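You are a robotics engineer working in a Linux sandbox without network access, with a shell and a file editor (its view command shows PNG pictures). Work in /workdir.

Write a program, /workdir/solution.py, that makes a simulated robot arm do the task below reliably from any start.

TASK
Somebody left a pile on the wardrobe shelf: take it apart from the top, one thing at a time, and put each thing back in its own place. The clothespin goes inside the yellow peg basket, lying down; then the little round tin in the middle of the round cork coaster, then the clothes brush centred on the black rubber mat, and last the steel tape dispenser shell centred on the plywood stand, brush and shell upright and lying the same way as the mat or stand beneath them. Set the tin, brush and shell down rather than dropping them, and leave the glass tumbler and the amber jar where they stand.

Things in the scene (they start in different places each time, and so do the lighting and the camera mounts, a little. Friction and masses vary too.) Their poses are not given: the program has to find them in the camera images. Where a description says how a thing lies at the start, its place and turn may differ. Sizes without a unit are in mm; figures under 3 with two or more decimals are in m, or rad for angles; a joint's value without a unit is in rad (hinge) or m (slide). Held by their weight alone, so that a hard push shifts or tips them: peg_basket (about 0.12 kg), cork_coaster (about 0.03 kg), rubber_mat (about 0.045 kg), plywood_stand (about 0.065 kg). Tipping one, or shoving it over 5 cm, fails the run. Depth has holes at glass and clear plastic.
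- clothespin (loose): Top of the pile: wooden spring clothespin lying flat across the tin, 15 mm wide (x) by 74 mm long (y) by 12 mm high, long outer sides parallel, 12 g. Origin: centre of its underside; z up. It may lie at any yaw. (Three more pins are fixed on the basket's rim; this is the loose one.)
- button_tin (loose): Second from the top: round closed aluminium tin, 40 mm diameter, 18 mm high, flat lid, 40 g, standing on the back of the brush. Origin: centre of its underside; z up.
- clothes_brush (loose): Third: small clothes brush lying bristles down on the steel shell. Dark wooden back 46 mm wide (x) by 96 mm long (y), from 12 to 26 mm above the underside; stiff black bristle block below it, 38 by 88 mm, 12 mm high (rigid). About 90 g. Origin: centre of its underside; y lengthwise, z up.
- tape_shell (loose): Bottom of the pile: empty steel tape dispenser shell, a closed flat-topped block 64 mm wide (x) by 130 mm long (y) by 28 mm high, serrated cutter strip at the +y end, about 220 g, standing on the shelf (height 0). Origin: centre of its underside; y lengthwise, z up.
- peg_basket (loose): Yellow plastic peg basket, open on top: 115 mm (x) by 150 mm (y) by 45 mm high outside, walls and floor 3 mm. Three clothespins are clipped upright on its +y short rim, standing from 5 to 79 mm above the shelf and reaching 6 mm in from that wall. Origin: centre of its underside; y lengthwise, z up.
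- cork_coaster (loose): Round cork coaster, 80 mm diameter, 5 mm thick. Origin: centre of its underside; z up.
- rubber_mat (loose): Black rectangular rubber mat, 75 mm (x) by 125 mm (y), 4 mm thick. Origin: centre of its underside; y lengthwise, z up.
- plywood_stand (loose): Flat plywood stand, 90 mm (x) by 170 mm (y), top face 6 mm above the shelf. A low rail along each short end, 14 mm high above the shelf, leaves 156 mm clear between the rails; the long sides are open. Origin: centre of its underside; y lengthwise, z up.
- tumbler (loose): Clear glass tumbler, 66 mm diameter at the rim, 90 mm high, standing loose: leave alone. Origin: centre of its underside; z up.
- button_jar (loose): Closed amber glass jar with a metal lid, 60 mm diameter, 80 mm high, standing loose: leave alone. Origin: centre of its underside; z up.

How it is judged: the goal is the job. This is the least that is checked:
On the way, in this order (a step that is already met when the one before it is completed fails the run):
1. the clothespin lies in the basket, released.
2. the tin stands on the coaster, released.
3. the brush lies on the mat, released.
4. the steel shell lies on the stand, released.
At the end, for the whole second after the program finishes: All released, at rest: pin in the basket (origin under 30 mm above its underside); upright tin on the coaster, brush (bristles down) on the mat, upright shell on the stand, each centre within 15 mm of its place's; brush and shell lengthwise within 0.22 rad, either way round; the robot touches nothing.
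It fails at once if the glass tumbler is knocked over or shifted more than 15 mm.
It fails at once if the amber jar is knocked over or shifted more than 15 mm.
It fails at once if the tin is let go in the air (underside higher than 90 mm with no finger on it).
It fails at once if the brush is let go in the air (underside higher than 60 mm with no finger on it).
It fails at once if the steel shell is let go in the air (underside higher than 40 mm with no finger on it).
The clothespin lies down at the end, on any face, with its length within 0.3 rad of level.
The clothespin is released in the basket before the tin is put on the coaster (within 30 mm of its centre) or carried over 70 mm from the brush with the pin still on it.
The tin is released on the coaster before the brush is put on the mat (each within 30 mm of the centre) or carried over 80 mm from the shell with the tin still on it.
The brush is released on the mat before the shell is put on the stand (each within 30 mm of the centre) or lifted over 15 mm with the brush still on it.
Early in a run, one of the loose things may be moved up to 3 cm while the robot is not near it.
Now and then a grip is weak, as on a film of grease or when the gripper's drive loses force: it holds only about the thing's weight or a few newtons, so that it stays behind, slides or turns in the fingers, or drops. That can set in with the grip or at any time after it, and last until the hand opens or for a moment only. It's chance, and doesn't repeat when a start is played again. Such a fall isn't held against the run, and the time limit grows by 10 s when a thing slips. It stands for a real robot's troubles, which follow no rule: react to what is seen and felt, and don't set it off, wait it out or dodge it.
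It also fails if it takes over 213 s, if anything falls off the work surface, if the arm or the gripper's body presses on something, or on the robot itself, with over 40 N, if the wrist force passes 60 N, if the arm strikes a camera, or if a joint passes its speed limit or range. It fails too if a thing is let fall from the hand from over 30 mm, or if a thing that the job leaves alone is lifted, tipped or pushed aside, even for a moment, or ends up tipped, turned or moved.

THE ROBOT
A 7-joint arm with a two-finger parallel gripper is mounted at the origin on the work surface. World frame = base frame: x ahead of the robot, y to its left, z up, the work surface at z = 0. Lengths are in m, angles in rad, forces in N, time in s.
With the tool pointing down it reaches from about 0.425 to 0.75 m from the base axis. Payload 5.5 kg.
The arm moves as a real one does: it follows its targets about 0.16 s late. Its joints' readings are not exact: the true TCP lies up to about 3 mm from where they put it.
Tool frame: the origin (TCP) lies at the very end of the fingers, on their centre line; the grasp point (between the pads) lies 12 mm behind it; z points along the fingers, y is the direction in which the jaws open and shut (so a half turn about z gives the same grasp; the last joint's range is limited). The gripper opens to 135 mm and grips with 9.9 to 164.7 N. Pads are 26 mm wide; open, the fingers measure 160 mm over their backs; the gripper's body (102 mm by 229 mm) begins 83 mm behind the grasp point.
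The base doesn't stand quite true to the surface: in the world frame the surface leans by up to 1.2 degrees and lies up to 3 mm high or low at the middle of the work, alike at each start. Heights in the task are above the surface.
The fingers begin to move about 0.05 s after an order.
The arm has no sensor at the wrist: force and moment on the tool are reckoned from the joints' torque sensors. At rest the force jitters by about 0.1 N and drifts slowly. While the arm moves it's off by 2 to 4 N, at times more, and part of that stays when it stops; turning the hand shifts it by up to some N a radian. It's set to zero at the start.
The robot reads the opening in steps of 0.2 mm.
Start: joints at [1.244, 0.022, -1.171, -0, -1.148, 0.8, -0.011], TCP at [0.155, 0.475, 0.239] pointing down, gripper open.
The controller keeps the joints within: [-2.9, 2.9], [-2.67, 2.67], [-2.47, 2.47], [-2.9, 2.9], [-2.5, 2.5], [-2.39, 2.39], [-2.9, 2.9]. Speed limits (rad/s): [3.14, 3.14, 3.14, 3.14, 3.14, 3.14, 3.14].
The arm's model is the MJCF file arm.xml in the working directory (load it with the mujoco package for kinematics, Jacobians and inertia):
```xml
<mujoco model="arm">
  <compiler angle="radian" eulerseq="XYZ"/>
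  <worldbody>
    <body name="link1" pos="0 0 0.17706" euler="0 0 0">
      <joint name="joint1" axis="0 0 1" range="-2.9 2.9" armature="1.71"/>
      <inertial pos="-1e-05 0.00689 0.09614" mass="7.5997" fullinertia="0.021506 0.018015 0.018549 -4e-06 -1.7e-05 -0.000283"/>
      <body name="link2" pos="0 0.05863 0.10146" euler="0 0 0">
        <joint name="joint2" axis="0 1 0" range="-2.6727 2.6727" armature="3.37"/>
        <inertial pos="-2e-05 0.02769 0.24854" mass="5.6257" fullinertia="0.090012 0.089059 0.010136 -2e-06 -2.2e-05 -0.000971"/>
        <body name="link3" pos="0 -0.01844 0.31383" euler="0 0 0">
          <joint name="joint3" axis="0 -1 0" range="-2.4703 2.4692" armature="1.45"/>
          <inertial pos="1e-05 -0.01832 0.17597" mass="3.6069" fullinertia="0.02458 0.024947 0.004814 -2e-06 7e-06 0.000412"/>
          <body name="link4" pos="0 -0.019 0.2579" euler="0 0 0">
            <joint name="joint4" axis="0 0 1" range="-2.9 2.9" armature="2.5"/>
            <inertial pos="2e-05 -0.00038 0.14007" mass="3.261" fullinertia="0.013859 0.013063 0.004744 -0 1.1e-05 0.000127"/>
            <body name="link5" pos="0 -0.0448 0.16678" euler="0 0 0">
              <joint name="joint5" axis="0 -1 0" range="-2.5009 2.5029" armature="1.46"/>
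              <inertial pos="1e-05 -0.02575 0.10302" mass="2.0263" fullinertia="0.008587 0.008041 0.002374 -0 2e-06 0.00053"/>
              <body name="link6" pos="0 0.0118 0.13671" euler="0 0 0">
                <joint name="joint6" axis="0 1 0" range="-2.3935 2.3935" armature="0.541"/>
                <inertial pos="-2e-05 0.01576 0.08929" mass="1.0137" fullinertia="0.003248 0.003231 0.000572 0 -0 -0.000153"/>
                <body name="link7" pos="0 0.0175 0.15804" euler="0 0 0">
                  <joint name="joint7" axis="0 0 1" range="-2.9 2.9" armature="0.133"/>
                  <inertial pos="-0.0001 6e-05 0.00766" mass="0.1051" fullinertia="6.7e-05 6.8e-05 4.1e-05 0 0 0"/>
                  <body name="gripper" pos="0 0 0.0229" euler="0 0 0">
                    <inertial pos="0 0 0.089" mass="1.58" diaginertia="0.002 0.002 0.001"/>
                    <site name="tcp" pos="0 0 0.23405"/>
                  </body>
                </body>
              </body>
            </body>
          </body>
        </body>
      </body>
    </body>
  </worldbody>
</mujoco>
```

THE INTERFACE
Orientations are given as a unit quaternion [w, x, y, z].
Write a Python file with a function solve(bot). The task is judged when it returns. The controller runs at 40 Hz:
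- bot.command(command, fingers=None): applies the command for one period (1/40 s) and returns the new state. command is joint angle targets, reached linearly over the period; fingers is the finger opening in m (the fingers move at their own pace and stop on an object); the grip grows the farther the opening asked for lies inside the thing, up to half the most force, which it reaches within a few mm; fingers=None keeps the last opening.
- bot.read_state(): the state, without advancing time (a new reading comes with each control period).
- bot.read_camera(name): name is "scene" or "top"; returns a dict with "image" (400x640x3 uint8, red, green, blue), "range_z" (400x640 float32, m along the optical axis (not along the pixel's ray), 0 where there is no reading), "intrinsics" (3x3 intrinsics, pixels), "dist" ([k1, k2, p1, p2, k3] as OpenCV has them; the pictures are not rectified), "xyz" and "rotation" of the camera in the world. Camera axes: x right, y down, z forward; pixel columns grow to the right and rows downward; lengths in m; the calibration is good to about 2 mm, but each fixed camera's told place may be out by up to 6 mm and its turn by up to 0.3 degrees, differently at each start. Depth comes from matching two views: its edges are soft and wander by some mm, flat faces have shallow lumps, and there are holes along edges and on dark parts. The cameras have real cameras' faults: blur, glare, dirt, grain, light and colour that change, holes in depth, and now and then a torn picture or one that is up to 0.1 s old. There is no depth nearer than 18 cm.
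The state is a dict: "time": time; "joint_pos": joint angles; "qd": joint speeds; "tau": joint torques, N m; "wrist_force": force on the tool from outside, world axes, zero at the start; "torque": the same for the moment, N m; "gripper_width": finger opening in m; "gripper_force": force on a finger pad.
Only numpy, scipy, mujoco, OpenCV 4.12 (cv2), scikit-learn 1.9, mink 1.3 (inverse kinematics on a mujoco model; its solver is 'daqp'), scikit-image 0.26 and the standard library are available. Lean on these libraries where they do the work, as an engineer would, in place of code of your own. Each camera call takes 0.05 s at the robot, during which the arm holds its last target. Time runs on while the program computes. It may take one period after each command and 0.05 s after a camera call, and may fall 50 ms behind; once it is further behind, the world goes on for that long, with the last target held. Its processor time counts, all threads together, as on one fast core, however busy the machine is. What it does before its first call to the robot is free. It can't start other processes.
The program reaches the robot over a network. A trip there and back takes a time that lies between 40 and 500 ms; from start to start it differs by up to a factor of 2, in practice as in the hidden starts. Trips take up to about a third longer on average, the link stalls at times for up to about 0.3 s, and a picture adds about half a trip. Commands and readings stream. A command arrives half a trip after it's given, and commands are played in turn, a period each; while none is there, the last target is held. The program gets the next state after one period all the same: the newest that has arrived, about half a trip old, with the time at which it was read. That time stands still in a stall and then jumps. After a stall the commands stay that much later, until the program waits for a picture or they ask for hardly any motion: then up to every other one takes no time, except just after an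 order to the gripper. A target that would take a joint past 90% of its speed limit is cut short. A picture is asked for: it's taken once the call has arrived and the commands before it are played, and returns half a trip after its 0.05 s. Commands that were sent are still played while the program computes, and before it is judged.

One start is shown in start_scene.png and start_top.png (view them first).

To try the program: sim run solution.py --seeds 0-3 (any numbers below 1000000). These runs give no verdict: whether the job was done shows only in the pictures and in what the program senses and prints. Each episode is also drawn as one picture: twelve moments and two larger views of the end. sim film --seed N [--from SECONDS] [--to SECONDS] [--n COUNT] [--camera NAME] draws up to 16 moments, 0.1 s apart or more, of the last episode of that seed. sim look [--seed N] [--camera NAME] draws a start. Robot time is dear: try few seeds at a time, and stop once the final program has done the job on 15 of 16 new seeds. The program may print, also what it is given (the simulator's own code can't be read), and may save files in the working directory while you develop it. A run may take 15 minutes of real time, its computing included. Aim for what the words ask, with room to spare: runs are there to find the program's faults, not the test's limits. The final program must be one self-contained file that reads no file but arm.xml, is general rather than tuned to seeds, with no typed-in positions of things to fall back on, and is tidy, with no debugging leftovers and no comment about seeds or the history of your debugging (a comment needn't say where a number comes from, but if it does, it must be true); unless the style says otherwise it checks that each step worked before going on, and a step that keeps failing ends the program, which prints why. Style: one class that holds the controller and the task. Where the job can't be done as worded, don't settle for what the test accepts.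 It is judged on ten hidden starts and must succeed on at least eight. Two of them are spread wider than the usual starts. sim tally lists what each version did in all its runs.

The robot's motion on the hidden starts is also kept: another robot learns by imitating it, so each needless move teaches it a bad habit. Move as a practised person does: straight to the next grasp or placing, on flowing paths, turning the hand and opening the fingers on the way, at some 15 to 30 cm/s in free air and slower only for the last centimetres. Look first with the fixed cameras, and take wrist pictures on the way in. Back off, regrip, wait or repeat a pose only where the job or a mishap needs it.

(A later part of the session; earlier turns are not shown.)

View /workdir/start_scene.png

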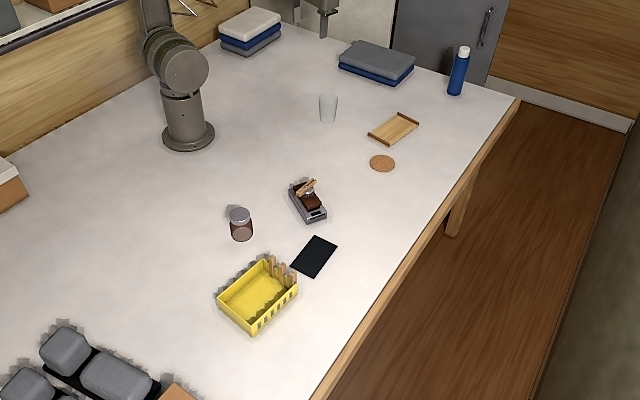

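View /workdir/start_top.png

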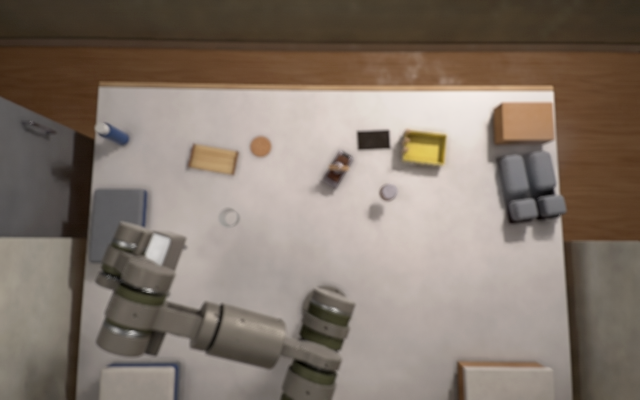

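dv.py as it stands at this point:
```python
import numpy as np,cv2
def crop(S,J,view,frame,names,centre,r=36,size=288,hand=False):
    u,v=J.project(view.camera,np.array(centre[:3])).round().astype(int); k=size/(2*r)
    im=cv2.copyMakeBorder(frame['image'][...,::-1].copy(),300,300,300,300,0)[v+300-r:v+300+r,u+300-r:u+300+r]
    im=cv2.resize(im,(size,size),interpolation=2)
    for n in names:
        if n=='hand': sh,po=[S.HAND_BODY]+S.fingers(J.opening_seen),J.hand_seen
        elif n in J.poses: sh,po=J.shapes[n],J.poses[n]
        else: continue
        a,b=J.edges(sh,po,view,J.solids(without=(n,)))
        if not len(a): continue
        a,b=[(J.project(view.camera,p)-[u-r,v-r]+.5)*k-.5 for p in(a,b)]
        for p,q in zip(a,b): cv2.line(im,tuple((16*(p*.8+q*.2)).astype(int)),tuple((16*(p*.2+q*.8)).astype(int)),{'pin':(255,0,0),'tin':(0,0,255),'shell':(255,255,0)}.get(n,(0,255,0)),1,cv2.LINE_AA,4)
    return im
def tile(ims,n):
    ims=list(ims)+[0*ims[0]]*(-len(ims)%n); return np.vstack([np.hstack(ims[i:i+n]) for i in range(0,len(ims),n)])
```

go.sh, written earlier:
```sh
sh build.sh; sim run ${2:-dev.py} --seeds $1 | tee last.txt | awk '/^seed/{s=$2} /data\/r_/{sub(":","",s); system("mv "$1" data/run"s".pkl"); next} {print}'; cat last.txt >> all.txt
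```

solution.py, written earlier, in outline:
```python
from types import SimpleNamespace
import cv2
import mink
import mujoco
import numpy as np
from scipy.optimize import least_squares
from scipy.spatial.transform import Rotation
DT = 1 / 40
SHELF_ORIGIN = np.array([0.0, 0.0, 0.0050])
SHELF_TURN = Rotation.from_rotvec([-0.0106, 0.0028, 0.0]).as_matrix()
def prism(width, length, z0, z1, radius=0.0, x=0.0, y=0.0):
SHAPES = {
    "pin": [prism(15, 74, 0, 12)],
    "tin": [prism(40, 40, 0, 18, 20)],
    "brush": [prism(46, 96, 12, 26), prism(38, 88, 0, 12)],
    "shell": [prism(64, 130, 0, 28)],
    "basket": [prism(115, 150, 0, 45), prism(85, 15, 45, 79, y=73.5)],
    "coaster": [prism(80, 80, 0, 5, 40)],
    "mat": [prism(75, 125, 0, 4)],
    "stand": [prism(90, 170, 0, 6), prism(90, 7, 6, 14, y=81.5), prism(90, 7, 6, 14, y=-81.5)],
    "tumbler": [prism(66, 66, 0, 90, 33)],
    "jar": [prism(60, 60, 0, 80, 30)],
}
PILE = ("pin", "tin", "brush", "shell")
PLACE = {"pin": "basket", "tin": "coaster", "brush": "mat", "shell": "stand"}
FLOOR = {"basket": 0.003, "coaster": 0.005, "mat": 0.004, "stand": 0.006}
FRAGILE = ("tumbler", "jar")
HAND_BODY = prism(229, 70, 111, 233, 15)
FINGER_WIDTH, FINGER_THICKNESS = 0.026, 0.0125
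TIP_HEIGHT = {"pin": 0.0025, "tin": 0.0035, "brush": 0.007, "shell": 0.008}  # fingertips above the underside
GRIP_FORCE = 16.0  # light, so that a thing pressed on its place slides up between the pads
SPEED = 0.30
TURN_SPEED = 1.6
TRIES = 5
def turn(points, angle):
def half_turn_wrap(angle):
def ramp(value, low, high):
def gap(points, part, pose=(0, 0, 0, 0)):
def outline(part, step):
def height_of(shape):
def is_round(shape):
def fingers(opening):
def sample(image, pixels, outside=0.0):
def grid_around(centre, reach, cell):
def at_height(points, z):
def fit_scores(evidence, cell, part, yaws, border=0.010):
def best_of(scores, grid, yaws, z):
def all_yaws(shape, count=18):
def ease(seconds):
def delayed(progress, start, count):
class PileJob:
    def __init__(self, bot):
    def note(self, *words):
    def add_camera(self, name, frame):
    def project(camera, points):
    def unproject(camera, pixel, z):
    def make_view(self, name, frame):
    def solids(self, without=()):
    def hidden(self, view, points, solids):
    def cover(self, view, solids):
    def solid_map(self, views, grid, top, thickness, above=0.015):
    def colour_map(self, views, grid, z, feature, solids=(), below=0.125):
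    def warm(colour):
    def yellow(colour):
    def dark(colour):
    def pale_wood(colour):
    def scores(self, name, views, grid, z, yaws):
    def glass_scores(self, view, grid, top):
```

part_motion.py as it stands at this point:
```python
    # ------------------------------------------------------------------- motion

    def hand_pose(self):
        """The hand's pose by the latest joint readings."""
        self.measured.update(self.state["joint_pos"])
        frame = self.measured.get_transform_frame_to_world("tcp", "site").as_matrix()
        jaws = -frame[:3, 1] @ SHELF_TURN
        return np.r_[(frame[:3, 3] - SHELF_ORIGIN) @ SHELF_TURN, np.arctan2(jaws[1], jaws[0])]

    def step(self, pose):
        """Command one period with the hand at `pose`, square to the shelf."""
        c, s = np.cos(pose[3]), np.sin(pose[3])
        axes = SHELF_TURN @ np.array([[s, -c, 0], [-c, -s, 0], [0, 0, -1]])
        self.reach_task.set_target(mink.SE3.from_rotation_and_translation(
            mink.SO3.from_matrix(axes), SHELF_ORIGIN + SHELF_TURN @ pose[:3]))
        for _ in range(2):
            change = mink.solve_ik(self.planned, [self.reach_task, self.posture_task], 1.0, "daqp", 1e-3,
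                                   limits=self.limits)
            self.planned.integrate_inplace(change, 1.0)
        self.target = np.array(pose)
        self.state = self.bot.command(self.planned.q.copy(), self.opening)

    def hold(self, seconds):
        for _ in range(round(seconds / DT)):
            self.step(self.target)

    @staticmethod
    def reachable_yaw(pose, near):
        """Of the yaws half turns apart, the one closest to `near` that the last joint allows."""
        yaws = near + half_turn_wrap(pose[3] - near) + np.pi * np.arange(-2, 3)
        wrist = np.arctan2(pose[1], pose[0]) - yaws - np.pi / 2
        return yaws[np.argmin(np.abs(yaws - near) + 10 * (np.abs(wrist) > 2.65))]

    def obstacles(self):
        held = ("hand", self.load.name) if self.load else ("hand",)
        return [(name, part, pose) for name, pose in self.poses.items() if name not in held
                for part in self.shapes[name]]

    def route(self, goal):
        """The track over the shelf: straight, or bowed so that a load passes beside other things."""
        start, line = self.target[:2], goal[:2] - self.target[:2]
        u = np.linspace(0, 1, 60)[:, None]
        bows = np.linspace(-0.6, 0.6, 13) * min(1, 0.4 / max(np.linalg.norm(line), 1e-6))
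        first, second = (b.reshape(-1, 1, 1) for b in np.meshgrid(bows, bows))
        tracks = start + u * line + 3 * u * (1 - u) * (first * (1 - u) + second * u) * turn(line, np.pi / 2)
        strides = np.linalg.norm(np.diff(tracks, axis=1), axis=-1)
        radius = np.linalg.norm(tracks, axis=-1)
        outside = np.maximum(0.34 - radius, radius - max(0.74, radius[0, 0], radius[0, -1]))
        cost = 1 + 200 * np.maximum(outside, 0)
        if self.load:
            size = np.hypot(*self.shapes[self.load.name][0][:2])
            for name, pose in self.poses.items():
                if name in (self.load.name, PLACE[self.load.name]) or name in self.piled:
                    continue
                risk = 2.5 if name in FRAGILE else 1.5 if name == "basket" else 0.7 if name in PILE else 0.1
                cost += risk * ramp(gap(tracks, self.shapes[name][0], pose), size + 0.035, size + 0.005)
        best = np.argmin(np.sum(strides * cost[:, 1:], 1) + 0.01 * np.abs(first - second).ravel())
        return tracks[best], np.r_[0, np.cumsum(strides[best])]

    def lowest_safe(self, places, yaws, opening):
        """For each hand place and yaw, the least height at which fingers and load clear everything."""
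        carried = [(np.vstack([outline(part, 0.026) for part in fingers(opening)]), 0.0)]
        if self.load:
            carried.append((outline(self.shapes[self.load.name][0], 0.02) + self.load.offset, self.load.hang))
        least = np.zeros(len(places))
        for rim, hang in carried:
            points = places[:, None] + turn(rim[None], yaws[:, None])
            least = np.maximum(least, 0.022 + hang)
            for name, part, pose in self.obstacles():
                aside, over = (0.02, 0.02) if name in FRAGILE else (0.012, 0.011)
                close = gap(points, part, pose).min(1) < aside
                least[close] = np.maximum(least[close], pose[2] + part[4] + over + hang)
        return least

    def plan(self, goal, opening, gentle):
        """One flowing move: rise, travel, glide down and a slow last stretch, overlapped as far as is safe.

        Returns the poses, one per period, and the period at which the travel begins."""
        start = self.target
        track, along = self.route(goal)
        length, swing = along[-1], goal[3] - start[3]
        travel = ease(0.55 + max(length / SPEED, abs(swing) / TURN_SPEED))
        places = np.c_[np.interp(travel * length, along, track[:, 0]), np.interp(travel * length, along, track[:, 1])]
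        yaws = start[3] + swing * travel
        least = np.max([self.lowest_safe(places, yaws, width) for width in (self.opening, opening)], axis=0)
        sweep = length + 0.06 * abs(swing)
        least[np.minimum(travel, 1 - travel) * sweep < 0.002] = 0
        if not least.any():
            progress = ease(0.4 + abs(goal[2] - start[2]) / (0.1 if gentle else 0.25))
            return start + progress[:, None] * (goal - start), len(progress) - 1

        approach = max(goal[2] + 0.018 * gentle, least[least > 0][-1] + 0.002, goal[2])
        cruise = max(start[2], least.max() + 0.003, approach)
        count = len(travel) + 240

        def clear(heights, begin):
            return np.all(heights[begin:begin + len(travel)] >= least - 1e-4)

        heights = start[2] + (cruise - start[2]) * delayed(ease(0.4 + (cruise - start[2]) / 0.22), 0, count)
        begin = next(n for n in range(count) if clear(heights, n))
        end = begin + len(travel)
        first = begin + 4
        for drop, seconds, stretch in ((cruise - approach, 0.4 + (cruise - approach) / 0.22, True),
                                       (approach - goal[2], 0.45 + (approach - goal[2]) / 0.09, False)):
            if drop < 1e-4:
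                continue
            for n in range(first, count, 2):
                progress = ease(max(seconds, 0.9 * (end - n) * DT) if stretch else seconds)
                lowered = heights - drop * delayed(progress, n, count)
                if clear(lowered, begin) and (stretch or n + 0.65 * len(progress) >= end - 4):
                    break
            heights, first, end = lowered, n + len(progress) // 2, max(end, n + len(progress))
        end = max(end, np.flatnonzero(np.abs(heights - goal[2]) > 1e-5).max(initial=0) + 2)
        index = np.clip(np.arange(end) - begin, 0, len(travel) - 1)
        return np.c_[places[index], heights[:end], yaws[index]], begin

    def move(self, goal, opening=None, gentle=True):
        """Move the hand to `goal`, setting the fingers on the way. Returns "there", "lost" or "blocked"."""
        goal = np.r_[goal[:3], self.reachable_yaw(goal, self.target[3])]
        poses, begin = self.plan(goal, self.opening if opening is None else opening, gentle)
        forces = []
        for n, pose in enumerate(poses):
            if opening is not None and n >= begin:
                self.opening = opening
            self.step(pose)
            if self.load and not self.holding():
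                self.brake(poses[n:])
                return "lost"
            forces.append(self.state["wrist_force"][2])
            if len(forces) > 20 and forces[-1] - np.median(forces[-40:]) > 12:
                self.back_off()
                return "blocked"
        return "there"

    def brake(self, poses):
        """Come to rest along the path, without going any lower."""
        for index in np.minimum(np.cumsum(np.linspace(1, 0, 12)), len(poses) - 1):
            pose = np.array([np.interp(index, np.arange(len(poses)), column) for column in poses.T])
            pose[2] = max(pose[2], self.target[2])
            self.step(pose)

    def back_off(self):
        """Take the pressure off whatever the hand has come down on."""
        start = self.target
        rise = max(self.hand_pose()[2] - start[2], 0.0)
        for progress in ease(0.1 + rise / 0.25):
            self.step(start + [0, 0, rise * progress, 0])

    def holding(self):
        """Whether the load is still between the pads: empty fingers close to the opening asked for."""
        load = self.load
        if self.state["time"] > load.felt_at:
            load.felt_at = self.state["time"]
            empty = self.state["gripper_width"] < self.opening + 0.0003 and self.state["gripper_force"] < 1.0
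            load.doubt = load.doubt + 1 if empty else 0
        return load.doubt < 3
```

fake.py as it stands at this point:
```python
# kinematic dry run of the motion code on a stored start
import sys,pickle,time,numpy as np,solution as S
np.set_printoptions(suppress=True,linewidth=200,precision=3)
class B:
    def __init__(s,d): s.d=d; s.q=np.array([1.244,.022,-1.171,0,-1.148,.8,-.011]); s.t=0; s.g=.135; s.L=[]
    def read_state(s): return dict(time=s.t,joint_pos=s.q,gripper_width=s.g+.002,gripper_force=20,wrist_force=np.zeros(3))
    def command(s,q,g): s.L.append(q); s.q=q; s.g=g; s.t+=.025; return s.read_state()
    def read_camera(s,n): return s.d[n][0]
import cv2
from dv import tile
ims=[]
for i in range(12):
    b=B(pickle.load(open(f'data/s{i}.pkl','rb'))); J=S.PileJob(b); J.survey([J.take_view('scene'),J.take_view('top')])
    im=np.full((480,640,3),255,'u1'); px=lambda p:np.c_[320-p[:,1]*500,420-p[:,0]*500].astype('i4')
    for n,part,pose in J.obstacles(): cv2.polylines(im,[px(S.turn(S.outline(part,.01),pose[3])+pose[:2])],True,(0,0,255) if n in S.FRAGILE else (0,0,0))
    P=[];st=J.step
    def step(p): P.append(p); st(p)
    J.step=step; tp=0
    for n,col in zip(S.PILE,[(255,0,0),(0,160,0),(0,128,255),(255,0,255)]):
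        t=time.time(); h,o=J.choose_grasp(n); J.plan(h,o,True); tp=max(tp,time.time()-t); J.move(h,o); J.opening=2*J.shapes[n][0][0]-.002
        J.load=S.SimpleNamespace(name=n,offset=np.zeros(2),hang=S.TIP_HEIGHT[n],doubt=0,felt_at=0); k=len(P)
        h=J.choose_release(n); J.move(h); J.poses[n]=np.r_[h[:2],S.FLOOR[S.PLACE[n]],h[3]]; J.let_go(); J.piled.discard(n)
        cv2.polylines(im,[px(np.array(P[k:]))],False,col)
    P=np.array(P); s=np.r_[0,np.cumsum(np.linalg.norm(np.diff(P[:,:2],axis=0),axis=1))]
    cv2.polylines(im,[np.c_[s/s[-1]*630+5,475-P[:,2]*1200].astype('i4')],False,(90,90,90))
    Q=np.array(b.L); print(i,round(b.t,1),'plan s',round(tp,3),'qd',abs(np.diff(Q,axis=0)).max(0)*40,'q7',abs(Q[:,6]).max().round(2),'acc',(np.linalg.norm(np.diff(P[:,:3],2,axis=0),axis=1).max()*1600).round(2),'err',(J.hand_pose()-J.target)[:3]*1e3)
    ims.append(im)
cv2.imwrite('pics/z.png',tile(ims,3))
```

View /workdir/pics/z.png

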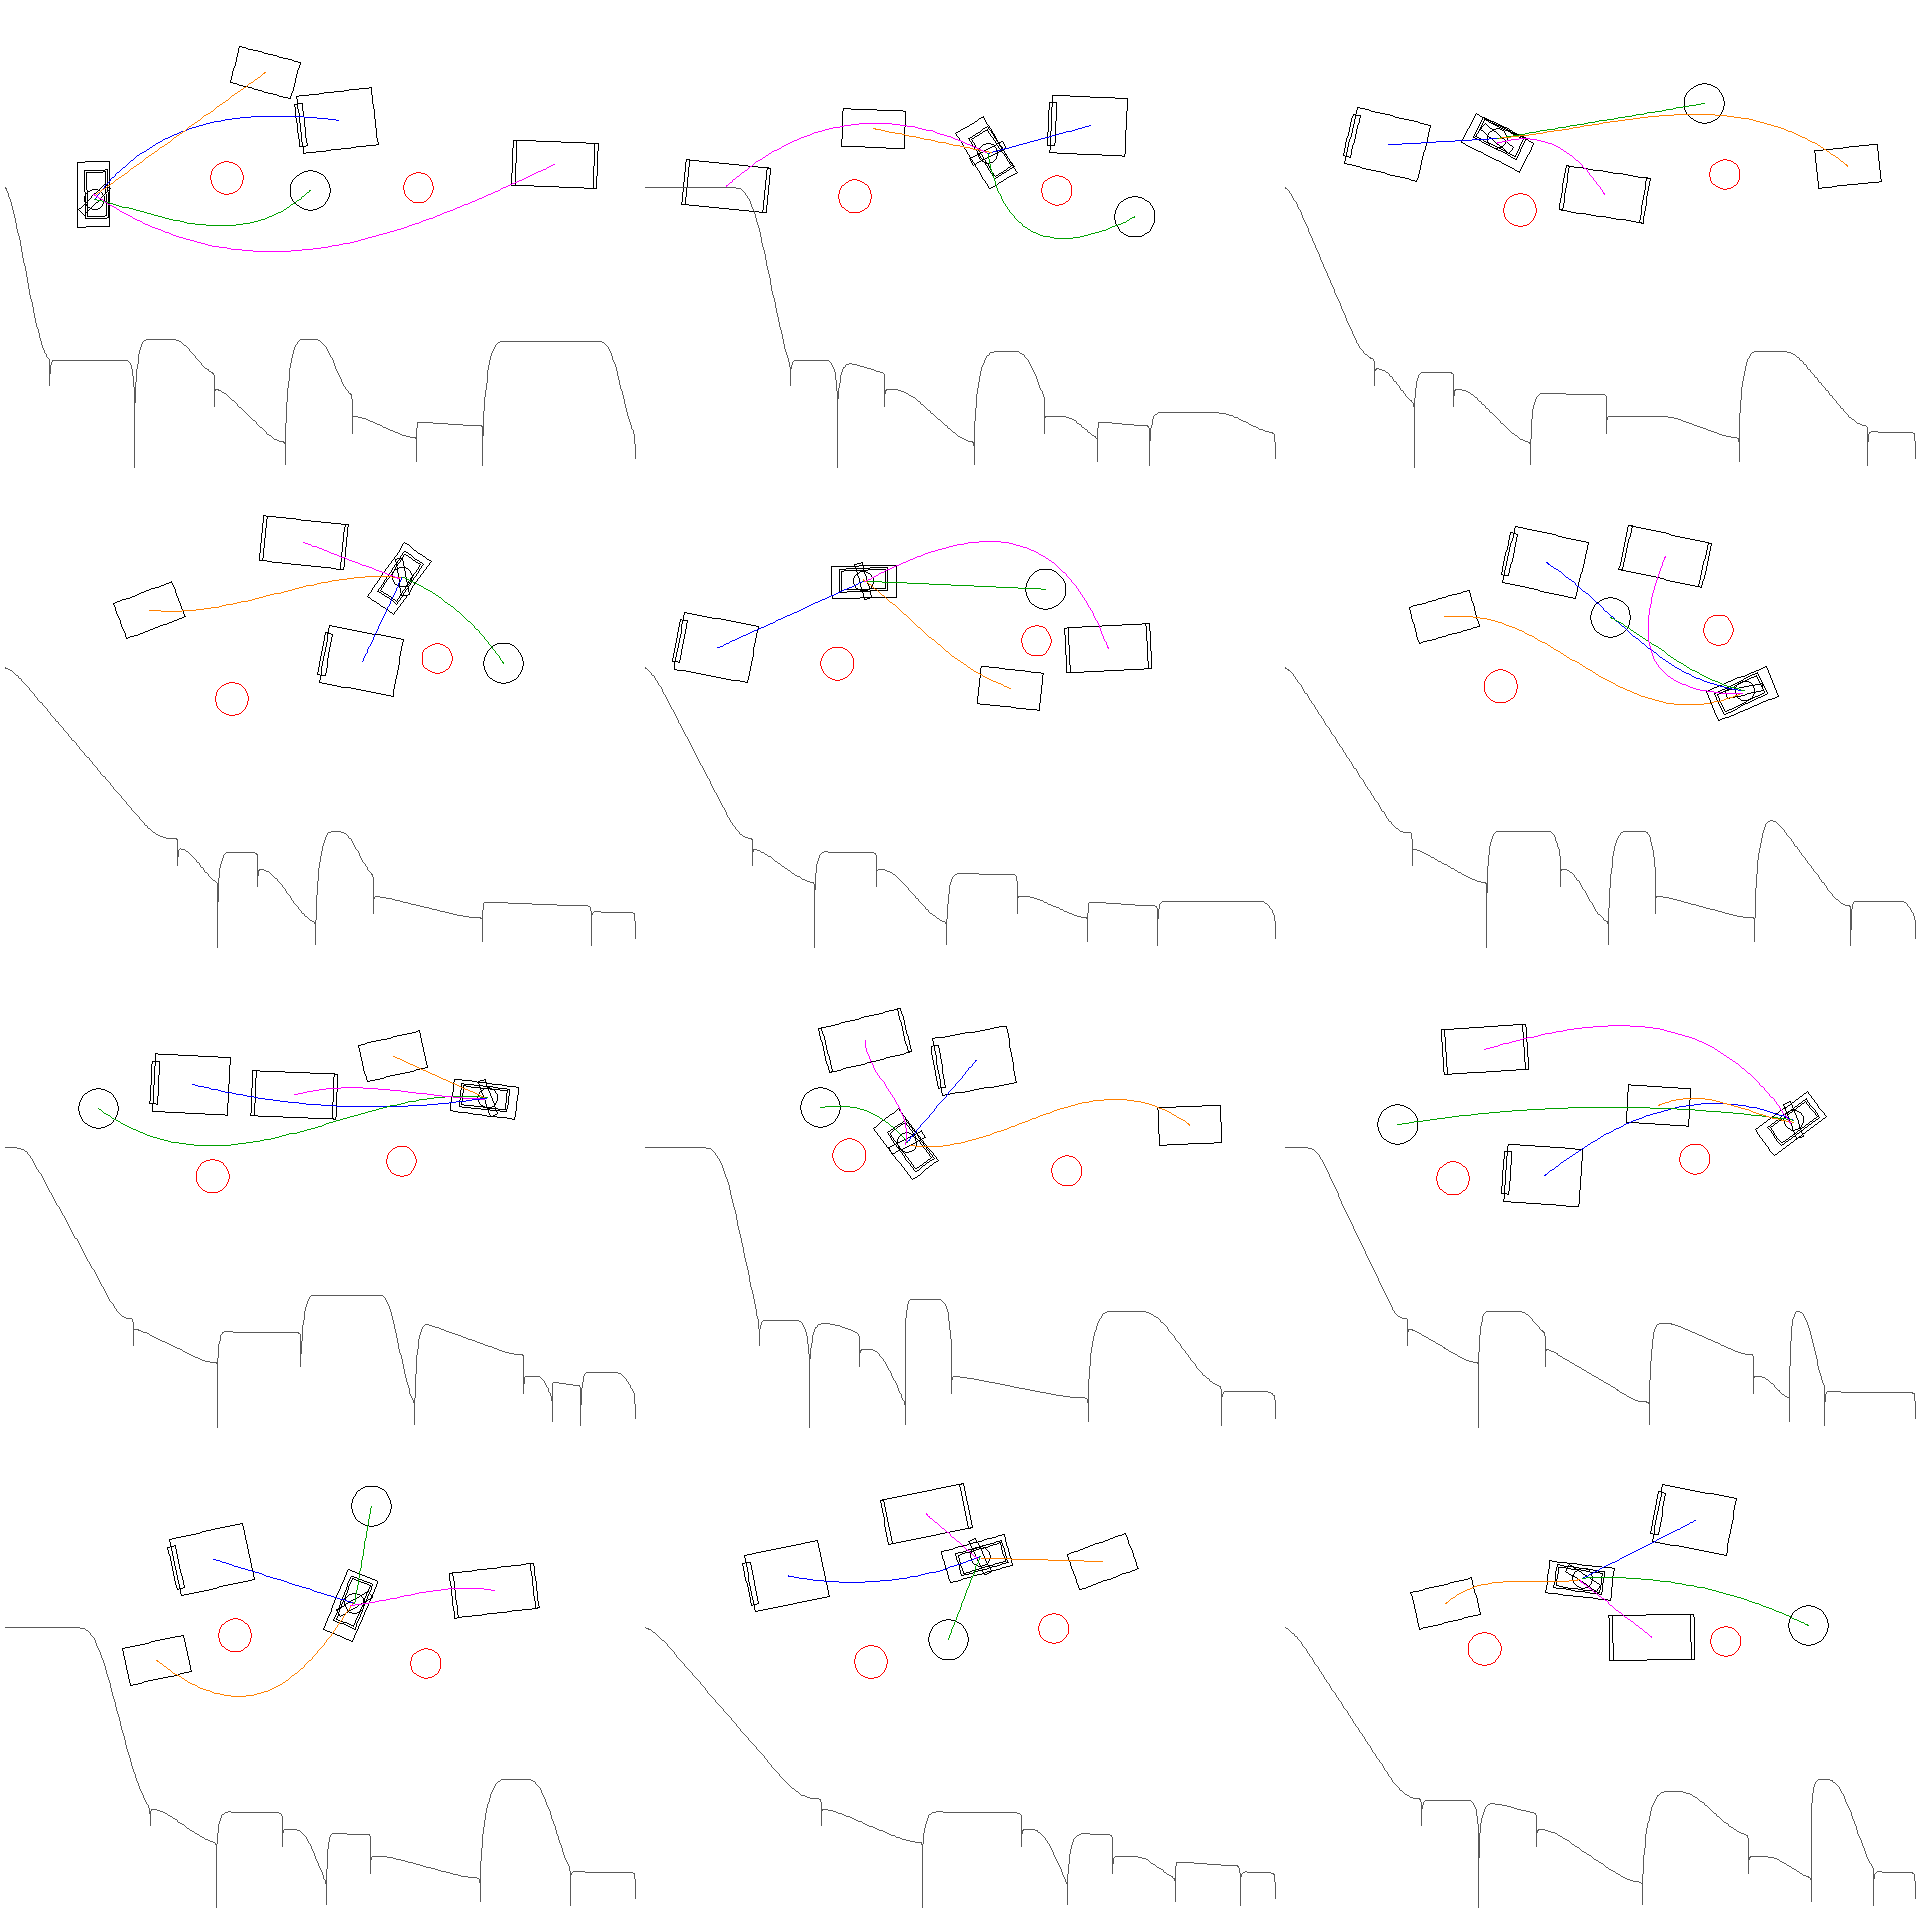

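```bash
cd /workdir; sed -i 's/aside, over = (0.02, 0.02)/aside, over = (0.025, 0.02)/' part_motion.py; sh go.sh 0-1
```

```text
seed 0: ran (35.69 s, 0.78 s of it while the program computed)
  peaks (forces smoothed over 0.04 s; joint_speed as a share of its limit): {'wrist_N': 38.22, 'joint_speed': 0.52}
  printed:
      0.66 {'tumbler': 1.1025407733917236, 'jar': 0.7755093933083786, 'pin': 0.17583501174142113, 'basket': np.float64(0.3769873754415347), 'coaster': np.float64(0.46586712041785416), 'mat': np.float64(0.6625766592248512), 'stand': np.float64(0.3881200635524085)}
      3.30 hand 0.43 [ 1.75 -1.25]
      3.30 pile 0.2341 [ 0.4447  0.4367  0.072  -2.3689]
      5.28 hand 0.4524 [0.  1.5]
      5.28 track basket [1.] 0.4842 [0.3333 0.     0.     0.    ]
      5.28 track tumbler [1.] 0.9112 [-3.  0.  0.  0.]
      5.28 track jar [1.] 0.6398 [-6.  3.  0.  0.]
      5.38 grip pin 0.0143 57.7483
      9.07 released pin there [-4.7819 -0.038   0.7262]
      9.45 hand 0.4944 [-1.   -0.25]
      9.45 track tin [1.] 0.491 [  -6.5333   10.        0.     2368.8936]
      9.45 hidden coaster [0.3125]
     13.35 hand 0.4574 [0.25 0.25]
     13.35 track coaster [1.] 0.7484 [ 8.6667 13.6667  0.      0.    ]
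     13.35 track tumbler [1.] 0.9103 [0. 6. 0. 0.]
     13.35 track jar [1.] 0.6804 [ 3. -3.  0.  0.]
     13.43 grip tin 0.039 46.2874
     16.40 released tin there [-11.0514   4.7613  35.4315]
     16.89 track brush [1.] 0.5582 [  -4.9333    9.6       0.     -296.    ]
     16.89 track mat [1.] 0.8846 [0. 0. 0. 0.]
     20.34 track mat [1.] 0.8725 [ 0.     -0.3333  0.      0.    ]
     20.34 track tumbler [1.] 0.9222 [ 0. -6.  0.  0.]
     20.34 track jar [1.] 0.6382 [0. 0. 0. 0.]
     20.34 track tin [1.] 0.6698 [   0.1333    1.2       0.     -120.    ]
     20.34 check tin 1.2074 0.0
     20.37 grip brush 0.0457 70.3889
     23.31 released brush there [-1.409   1.1761 -0.53  ]
     24.09 track shell [0.3846 1.    ] 0.709 [  -4.4667    3.2       0.     -306.    ]
     24.09 track stand [1. 1.] 0.8115 [-2.6667  0.      0.      0.    ]
     27.88 track stand [1.] 0.7931 [0. 0. 0. 0.]
     27.88 track tumbler [1.] 0.902 [0. 0. 0. 0.]
     27.88 track jar [1.] 0.6565 [0. 3. 0. 0.]
     27.88 track brush [1.] 0.5535 [ 1.3333 -2.6667  0.     20.    ]
     27.88 check brush 2.9814 0.02
     27.91 grip shell 0.064 81.396
     32.66 released shell there [ -1.8843 -16.2662  -1.7764]
     34.27 track tin [1.] 0.7233 [-0.5333 -0.1333  0.      0.    ]
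     34.27 check tin 1.1392 0.0
     34.27 track brush [1.] 0.6101 [ 0.4    -0.6667  0.     -8.    ]
     34.27 check brush 3.7571 0.012
     34.27 track shell [0.8077] 0.6034 [-1.8     0.2667  0.     68.    ]
     34.27 check shell 1.8196 0.068
seed 1: ran (33.0 s, 0.72 s of it while the program computed)
  peaks (forces smoothed over 0.04 s; joint_speed as a share of its limit): {'wrist_N': 9.81, 'joint_speed': 0.47}
  printed:
      0.90 {'tumbler': 0.9727038503625168, 'jar': 0.7360748472213745, 'pin': 0.34116035866737365, 'basket': np.float64(0.354577229585061), 'coaster': np.float64(0.44485339911881405), 'mat': np.float64(0.6651111116669942), 'stand': np.float64(0.3872842401225973)}
      5.07 hand 0.4454 [-1. -1.]
      5.07 pile 0.2742 [ 0.5369 -0.0574  0.072  -2.654 ]
      7.08 hand 0.4356 [0. 0.]
      7.08 track basket [1.] 0.4958 [ -9.     -18.3333   0.       0.    ]
      7.08 hidden tumbler [0.]
      7.08 track jar [1.] 0.6931 [ 3. -3.  0.  0.]
      7.14 grip pin 0.0146 62.6687
      9.88 released pin there [0.6556 2.3075 1.8864]
     10.45 hand 0.4074 [0. 0.]
     10.45 track tin [1.] 0.5965 [2.2667000e+00 8.0000000e-01 0.0000000e+00 2.6539939e+03]
     10.45 track coaster [1.] 0.8484 [0. 0. 0. 0.]
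     13.43 hand 0.4257 [0. 0.]
     13.43 track coaster [1.] 0.8471 [0. 0. 0. 0.]
     13.43 hidden tumbler [0.3125]
     13.43 track jar [1.] 0.7011 [0. 0. 0. 0.]
     13.45 grip tin 0.039 45.2992
     16.30 released tin there [-0.624   2.3968  0.6678]
     16.86 track brush [1.] 0.6058 [-5.4     9.9333  0.     46.    ]
     16.86 track mat [1.] 0.9153 [-0.8    -0.3333  0.      0.    ]
     20.12 track mat [1.] 0.8386 [ 0.     -0.3333  0.      0.    ]
     20.12 track tumbler [0.8125] 0.8094 [ 0. -3.  0.  0.]
     20.12 track jar [1.] 0.7186 [0. 0. 0. 0.]
     20.12 track tin [1.] 0.7332 [ 1.7333  1.0667  0.     46.    ]
     20.12 check tin 2.0352 0.0
     20.13 grip brush 0.0457 70.4263
     22.48 released brush there [1.6573 1.8073 0.2341]
     23.04 track shell [1.] 0.5616 [ -2.6      5.1333   0.     -32.    ]
     23.04 hidden stand [0.0882]
     26.17 track stand [1.] 0.6141 [-0.1333 -0.6     0.     16.    ]
     26.17 hidden tumbler [0.75]
     26.17 track jar [1.] 0.7083 [0. 0. 0. 0.]
     26.17 track brush [1.] 0.7198 [ 2.6 -5.   0.  32. ]
     26.17 check brush 5.6356 0.032
     26.18 grip shell 0.0638 30.2804
     29.94 released shell there [ 1.1626  0.9846 -1.527 ]
     31.53 track tin [1.] 0.6429 [-0.4     0.2667  0.      0.    ]
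     31.53 check tin 1.8856 0.0
     31.53 track brush [1.] 0.6591 [ -0.8   0.    0.  -20. ]
     31.53 check brush 5.3141 0.012
     31.53 track shell [1.] 0.507 [ 3.6     1.6667  0.     56.    ]
     31.53 check shell 3.9671 0.056
seed 0 drawn, picture: /workdir/pics/film_25_0.png
seed 1 drawn, picture: /workdir/pics/film_25_1.png
2 run
```

```bash
cd /workdir; cat > rp.py <<'E'
# replay recorded pictures through the current solution (motion is followed only loosely)
import sys,pickle,numpy as np,cv2,importlib,io,contextlib
from dv import *
import solution as S
np.set_printoptions(suppress=True,linewidth=200,precision=3)
def load(seed):
    f=open(f'data/run{seed}.pkl','rb'); L=[]
    while True:
        try: L.append(pickle.load(f))
        except EOFError: return L
class End(Exception): pass
class B:
    def __init__(s,L): s.L=L; s.i=0; s.st=L[0][1]; s.frames={}
    def read_state(s): return s.st
    def command(s,q,g):
        while s.i+1<len(s.L) and s.L[s.i+1][0]=='state': s.i+=1
        if s.i+1<len(s.L) and s.L[s.i+1][0]=='cmd': s.i+=1; s.st=s.L[s.i][3]
        return s.st
    def read_camera(s,n):
        j=s.i+1
        while j<len(s.L) and not(s.L[j][0]=='cam' and s.L[j][1]==n):
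            if s.L[j][0]=='cam' and n=='top': return s.frames['top']
            j+=1
        if j>=len(s.L): raise End
        s.i=j+1; s.st=s.L[j+1][1]; s.frames[n]=s.L[j][2]; return s.L[j][2]
def replay(seed,ims,only=None):
    b=B(load(seed)); J=S.PileJob(b)
    def wrap(fn,getname,getviews):
        def g(*a,**k):
            r=fn(*a,**k); n=getname(a)
            if n not in S.FRAGILE and (only is None or n in only) and n in J.poses:
                for v in getviews(a):
                    cn='scene' if v.camera is J.cameras['scene'] else 'top'
                    im=crop(S,J,v,b.frames[cn],list(J.poses),J.poses[n]+[0,0,.01,0],38 if cn=='scene' else 28,240)
                    cv2.putText(im,f'{seed} {n} {J.state["time"]:.1f}',(2,14),0,.5,(0,0,255),1); ims.append(im)
            return r
        return g
    J.track=wrap(J.track,lambda a:a[0],lambda a:a[1]); J.find_pile=wrap(J.find_pile,lambda a:'pin',lambda a:a[0][:1])
    if hasattr(J,'search'): J.search=wrap(J.search,lambda a:a[0],lambda a:a[1])
    try: J.run()
    except (End,RuntimeError) as e: print('end',repr(e))
    return J
if __name__=='__main__':
    ims=[]; only=sys.argv[2].split(',') if len(sys.argv)>2 else None
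    for s in sys.argv[1].split(','): print('seed',s); replay(s,ims,only)
    cv2.imwrite('pics/z.png',tile(ims,8))
E
cat > lg.py <<'E'
import sys; from rp import *
L=load(sys.argv[1]); J=S.PileJob(B(L)); a,b=float(sys.argv[2]),float(sys.argv[3]); k=int(sys.argv[4]) if len(sys.argv)>4 else 2
for i,r in enumerate(L):
    if r[0]=='cmd' and a<r[3]['time']<b and i%k==0:
        J.state={'joint_pos':r[1]}; c=J.hand_pose(); J.state=r[3]; h=J.hand_pose()
        print(f"{r[3]['time']:.2f}",(c[:3]*1e3).round(1),(h[:3]*1e3).round(1),f"g {r[2]*1e3:.1f} {r[3]['gripper_width']*1e3:.1f} {r[3]['gripper_force']:.1f}",r[3]['wrist_force'].round(1))
E
python rp.py 0,1 >/dev/null; python lg.py 0 12.4 17.5 3;  python lg.py 1 25.3 27.5 3
```

View /workdir/pics/z.png

```text
12.46 [437.2 449.9  57.7] [436.8 447.9  80.7] g 66.0 66.1 0.0 [-5.   0.7  0.2]
12.54 [437.2 449.9  57.5] [437.2 449.1  76.9] g 66.0 66.1 0.0 [-4.4  0.8  1.4]
12.62 [437.2 449.9  57.5] [437.7 450.   70.7] g 66.0 66.1 0.0 [-4.2  1.3  0.3]
12.68 [437.2 449.9  57.5] [437.6 450.   66.5] g 38.0 66.1 0.0 [-4.2  0.9  0.1]
12.77 [437.2 449.9  57.5] [437.3 449.9  62. ] g 38.0 66.1 0.0 [-3.7  1.8  0.3]
12.85 [437.2 449.9  57.5] [437.1 449.9  59.6] g 38.0 66.1 0.0 [-3.4  1.5  0.5]
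12.93 [437.2 449.9  57.5] [437.1 449.9  58.6] g 38.0 66.1 0.0 [-3.4  1.1  0.7]
13.47 [437.2 449.9  57.6] [437.3 450.3  57.8] g 38.0 39.0 46.3 [-4.   0.5  2.4]
13.55 [437.2 449.9  59. ] [437.3 450.3  57.8] g 38.0 39.0 46.3 [-4.   0.5  2.4]
13.62 [437.2 449.9  62.4] [437.3 450.3  57.8] g 38.0 39.0 46.3 [-4.   0.5  2.5]
13.68 [436.9 449.1  66.9] [437.4 450.3  57.8] g 38.0 39.0 46.3 [-4.   0.5  2.4]
13.78 [435.3 445.9  70.3] [437.4 450.3  57.8] g 38.0 39.0 46.3 [-3.9  0.5  2.4]
13.84 [432.1 439.2  71.7] [437.4 450.3  57.8] g 38.0 39.0 46.3 [-3.9  0.5  2.4]
13.93 [427.1 428.4  71.8] [437.4 450.3  57.8] g 38.0 39.0 46.3 [-3.9  0.4  2.5]
14.00 [420.5 413.6  71.4] [437.4 450.3  57.8] g 38.0 39.7 8.0 [-3.4  0.8  0.7]
14.07 [412.8 395.2  70.6] [436.5 449.4  58.6] g 38.0 39.7 3.5 [-3.2  1.5 -2.8]
14.13 [404.8 374.8  69.2] [435.  447.9  62.6] g 38.0 39.7 3.4 [-2.5  2.4 -2.2]
14.22 [397.5 353.7  67.2] [430.4 441.7  68.7] g 38.0 38.8 35.8 [-3.   3.4 -0.3]
14.29 [391.  332.3  64.7] [424.4 430.8  70.5] g 38.0 38.8 37.8 [-4.   2.8 -0.8]
14.38 [385.6 310.7  61.8] [418.  415.8  70.8] g 38.0 38.8 37.9 [-3.5  2.6 -0.8]
14.44 [381.2 288.8  58.8] [412.  400.8  70.5] g 38.0 38.8 37.9 [-3.3  1.5 -1.2]
14.53 [378.2 266.6  55.8] [403.9 379.5  69.4] g 38.0 38.8 37.9 [-4.   1.6 -0.2]
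14.59 [376.7 244.4  52.8] [397.7 361.4  68. ] g 38.0 38.8 37.9 [-4.5  1.  -1.9]
14.68 [376.8 222.   49.8] [390.6 338.   65.6] g 38.0 38.8 37.9 [-3.4  2.6 -2.3]
14.75 [378.6 199.8  46.8] [385.3 316.6  63. ] g 38.0 38.8 37.9 [-4.4  1.6 -2. ]
14.82 [382.3 177.7  43.8] [380.9 294.8  60.1] g 38.0 38.8 37.9 [-4.1  1.5 -1. ]
14.90 [387.8 156.1  40.8] [377.8 272.9  57.2] g 38.0 38.8 37.9 [-3.9  1.2 -0.9]
14.97 [395.2 135.   37.8] [376.2 250.9  54.2] g 38.0 38.8 37.9 [-4.8  2.  -1.4]
15.05 [404.3 114.6  35. ] [376.1 228.9  51.2] g 38.0 38.8 37.9 [-5.3  1.  -0.1]
15.12 [415.   95.1  32.4] [377.7 207.   48.2] g 38.0 38.8 37.9 [-6.6  1.8 -0.1]
15.18 [427.   76.6  30.4] [380.2 190.1  45.8] g 38.0 38.8 37.9 [-5.8  1.2 -0.3]
15.28 [438.8  60.7  29. ] [386.3 164.2  42.1] g 38.0 38.8 37.9 [-5.   1.  -0.8]
15.34 [449.2  48.2  28.2] [391.7 145.5  39.4] g 38.0 38.8 37.9 [-4.7  1.1 -1.7]
15.43 [457.2  39.3  27.8] [399.6 122.8  37.8] g 38.0 38.8 37.8 [-2.8  1.3  0.8]
15.50 [462.3  33.9  27. ] [408.2 103.4  34. ] g 38.0 38.8 37.9 [-6.9  0.5 -1.5]
15.57 [464.8  31.3  24.8] [419.7  85.9  31.1] g 38.0 38.8 37.9 [-5.1 -0.9 -1.8]
15.64 [465.4  30.7  21.2] [431.6  72.3  29.7] g 38.0 38.8 37.8 [-2.3  0.9 -2.4]
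15.72 [465.4  30.7  16.9] [442.6  59.4  28.8] g 38.0 38.8 37.9 [-2.2  1.7 -1. ]
15.79 [465.4  30.7  13. ] [450.6  49.4  28. ] g 38.0 38.8 37.9 [-3.9  1.8 -2. ]
15.87 [465.4  30.7  10.3] [456.8  42.5  26.9] g 38.0 38.8 37.9 [-4.9  1.5 -0.9]
15.95 [465.4  30.7   9. ] [461.2  37.3  24.5] g 38.0 38.8 37.9 [-4.6  2.5 -0.6]
16.02 [465.4  30.7   8.8] [462.4  34.2  21.5] g 38.0 38.8 37.9 [-4.6  2.1 -0.6]
16.08 [465.4  30.7   8.8] [463.1  33.   19.7] g 38.0 38.8 37.9 [-4.8  2.5 -0.5]
16.18 [465.4  30.7   8.8] [464.9  32.   17.2] g 38.0 38.8 37.9 [-5.   2.2 -0.2]
16.24 [465.4  30.7   8.8] [466.1  31.7  14.7] g 50.8 38.8 37.9 [-4.7  1.8  0.2]
16.32 [465.4  30.7   8.8] [466.2  31.6  13.9] g 50.8 38.8 38.4 [-11.8   4.7  33.8]
16.40 [465.4  30.7   8.8] [466.2  31.6  13.9] g 50.8 38.8 38.3 [-11.1   4.8  35.4]
16.96 [465.4  30.7   9.3] [465.2  30.9   9.1] g 50.8 50.8 0.0 [-4.5  1.7  0.2]
17.04 [465.4  30.7  12.3] [465.2  30.2   9. ] g 50.8 50.8 0.0 [-4.4  1.7  0.5]
17.12 [465.4  30.7  19.3] [465.2  30.2   8.9] g 72.0 50.8 0.0 [-4.3  1.9  0.6]
17.18 [465.3  31.6  30.9] [465.2  30.2   8.9] g 72.0 50.8 0.0 [-4.4  1.9  0.5]
17.27 [465.2  35.2  46.3] [465.2  30.2   8.9] g 72.0 50.8 0.0 [-4.4  1.9  0.4]
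17.33 [464.9  42.7  63.9] [465.2  30.2   8.9] g 72.0 50.8 0.0 [-4.4  1.9  0.5]
17.41 [464.4  54.8  81. ] [465.4  30.2   9.1] g 72.0 54.1 0.0 [-6.1  1.5 -1.5]
17.48 [463.8  71.3  95.3] [466.4  30.2  13.5] g 72.0 65.8 0.0 [-4.6  0.  -4.1]
25.34 [535.4 -55.8   8. ] [536.1 -55.1  25.4] g 62.0 90.1 0.0 [-2.4  1.   2.2]
25.41 [535.4 -55.8   8. ] [536.1 -55.3  20.3] g 62.0 90.1 0.0 [-2.7  0.2  1.5]
25.49 [535.4 -55.8   8. ] [535.6 -55.5  14.9] g 62.0 90.1 0.0 [-2.4  0.6  1.1]
25.57 [535.4 -55.8   8. ] [535.4 -55.5  11.6] g 62.0 90.1 0.0 [-2.4  0.5  0.8]
26.21 [535.4 -55.8   8. ] [535.5 -56.    8.3] g 62.0 63.8 30.0 [-2.1  0.5  4.3]
26.29 [535.4 -55.8   9.3] [535.5 -56.    8.2] g 62.0 63.8 29.8 [-1.8  0.5  4.3]
26.36 [535.4 -55.8  13.6] [535.5 -55.9   8.2] g 62.0 63.8 29.8 [-1.6  0.5  4.2]
26.44 [535.3 -55.8  20.8] [535.5 -55.9   8.2] g 62.0 63.8 29.8 [-1.5  0.4  4.3]
26.52 [533.9 -55.   28.5] [535.5 -55.9   8.2] g 62.0 63.8 29.8 [-1.4  0.3  4.2]
26.59 [529.8 -52.6  34. ] [535.5 -55.9   8.2] g 62.0 63.8 29.8 [-1.4  0.3  4.3]
26.66 [522.  -48.2  36.1] [535.5 -56.    8.2] g 62.0 63.8 29.8 [-1.3  0.3  4.3]
26.74 [510.3 -41.3  36.3] [535.5 -55.9   8.2] g 62.0 63.8 29.8 [-1.4  0.2  4.3]
26.82 [495.2 -32.   36.2] [535.5 -56.    8.2] g 62.0 63.8 29.8 [-1.5  0.1  1.4]
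26.89 [477.7 -20.6  36.2] [535.3 -55.9  10.4] g 62.0 63.8 29.8 [-1.   0.7 -5.2]
26.97 [459.4  -7.8  36.2] [532.9 -55.8  17.2] g 62.0 63.8 29.8 [-2.  -0.2 -5.4]
27.04 [441.4   5.7  36.1] [530.2 -55.4  25.1] g 62.0 63.8 29.8 [-2.7 -0.4 -5.6]
27.12 [424.   20.   36.1] [527.5 -52.7  33.5] g 62.0 63.8 29.8 [ 1.7 -2.3 -1.6]
27.19 [407.4  35.1  36. ] [516.3 -46.8  37.1] g 62.0 63.8 29.8 [-1.  -2.4 -2.8]
27.27 [391.6  51.1  36. ] [502.8 -38.8  38.1] g 62.0 63.8 29.8 [-0.6 -1.8 -3.7]
27.33 [376.8  68.1  36. ] [489.5 -29.9  38.5] g 62.0 63.8 29.8 [-0.4 -1.8 -3.1]
27.41 [363.3  86.   35.9] [472.7 -18.3  38.8] g 62.0 63.8 29.8 [-1.4 -0.2 -3.2]
27.49 [351.3 105.1  35.9] [453.2  -3.9  39. ] g 62.0 63.8 29.8 [-1.5 -2.5 -3.1]
```

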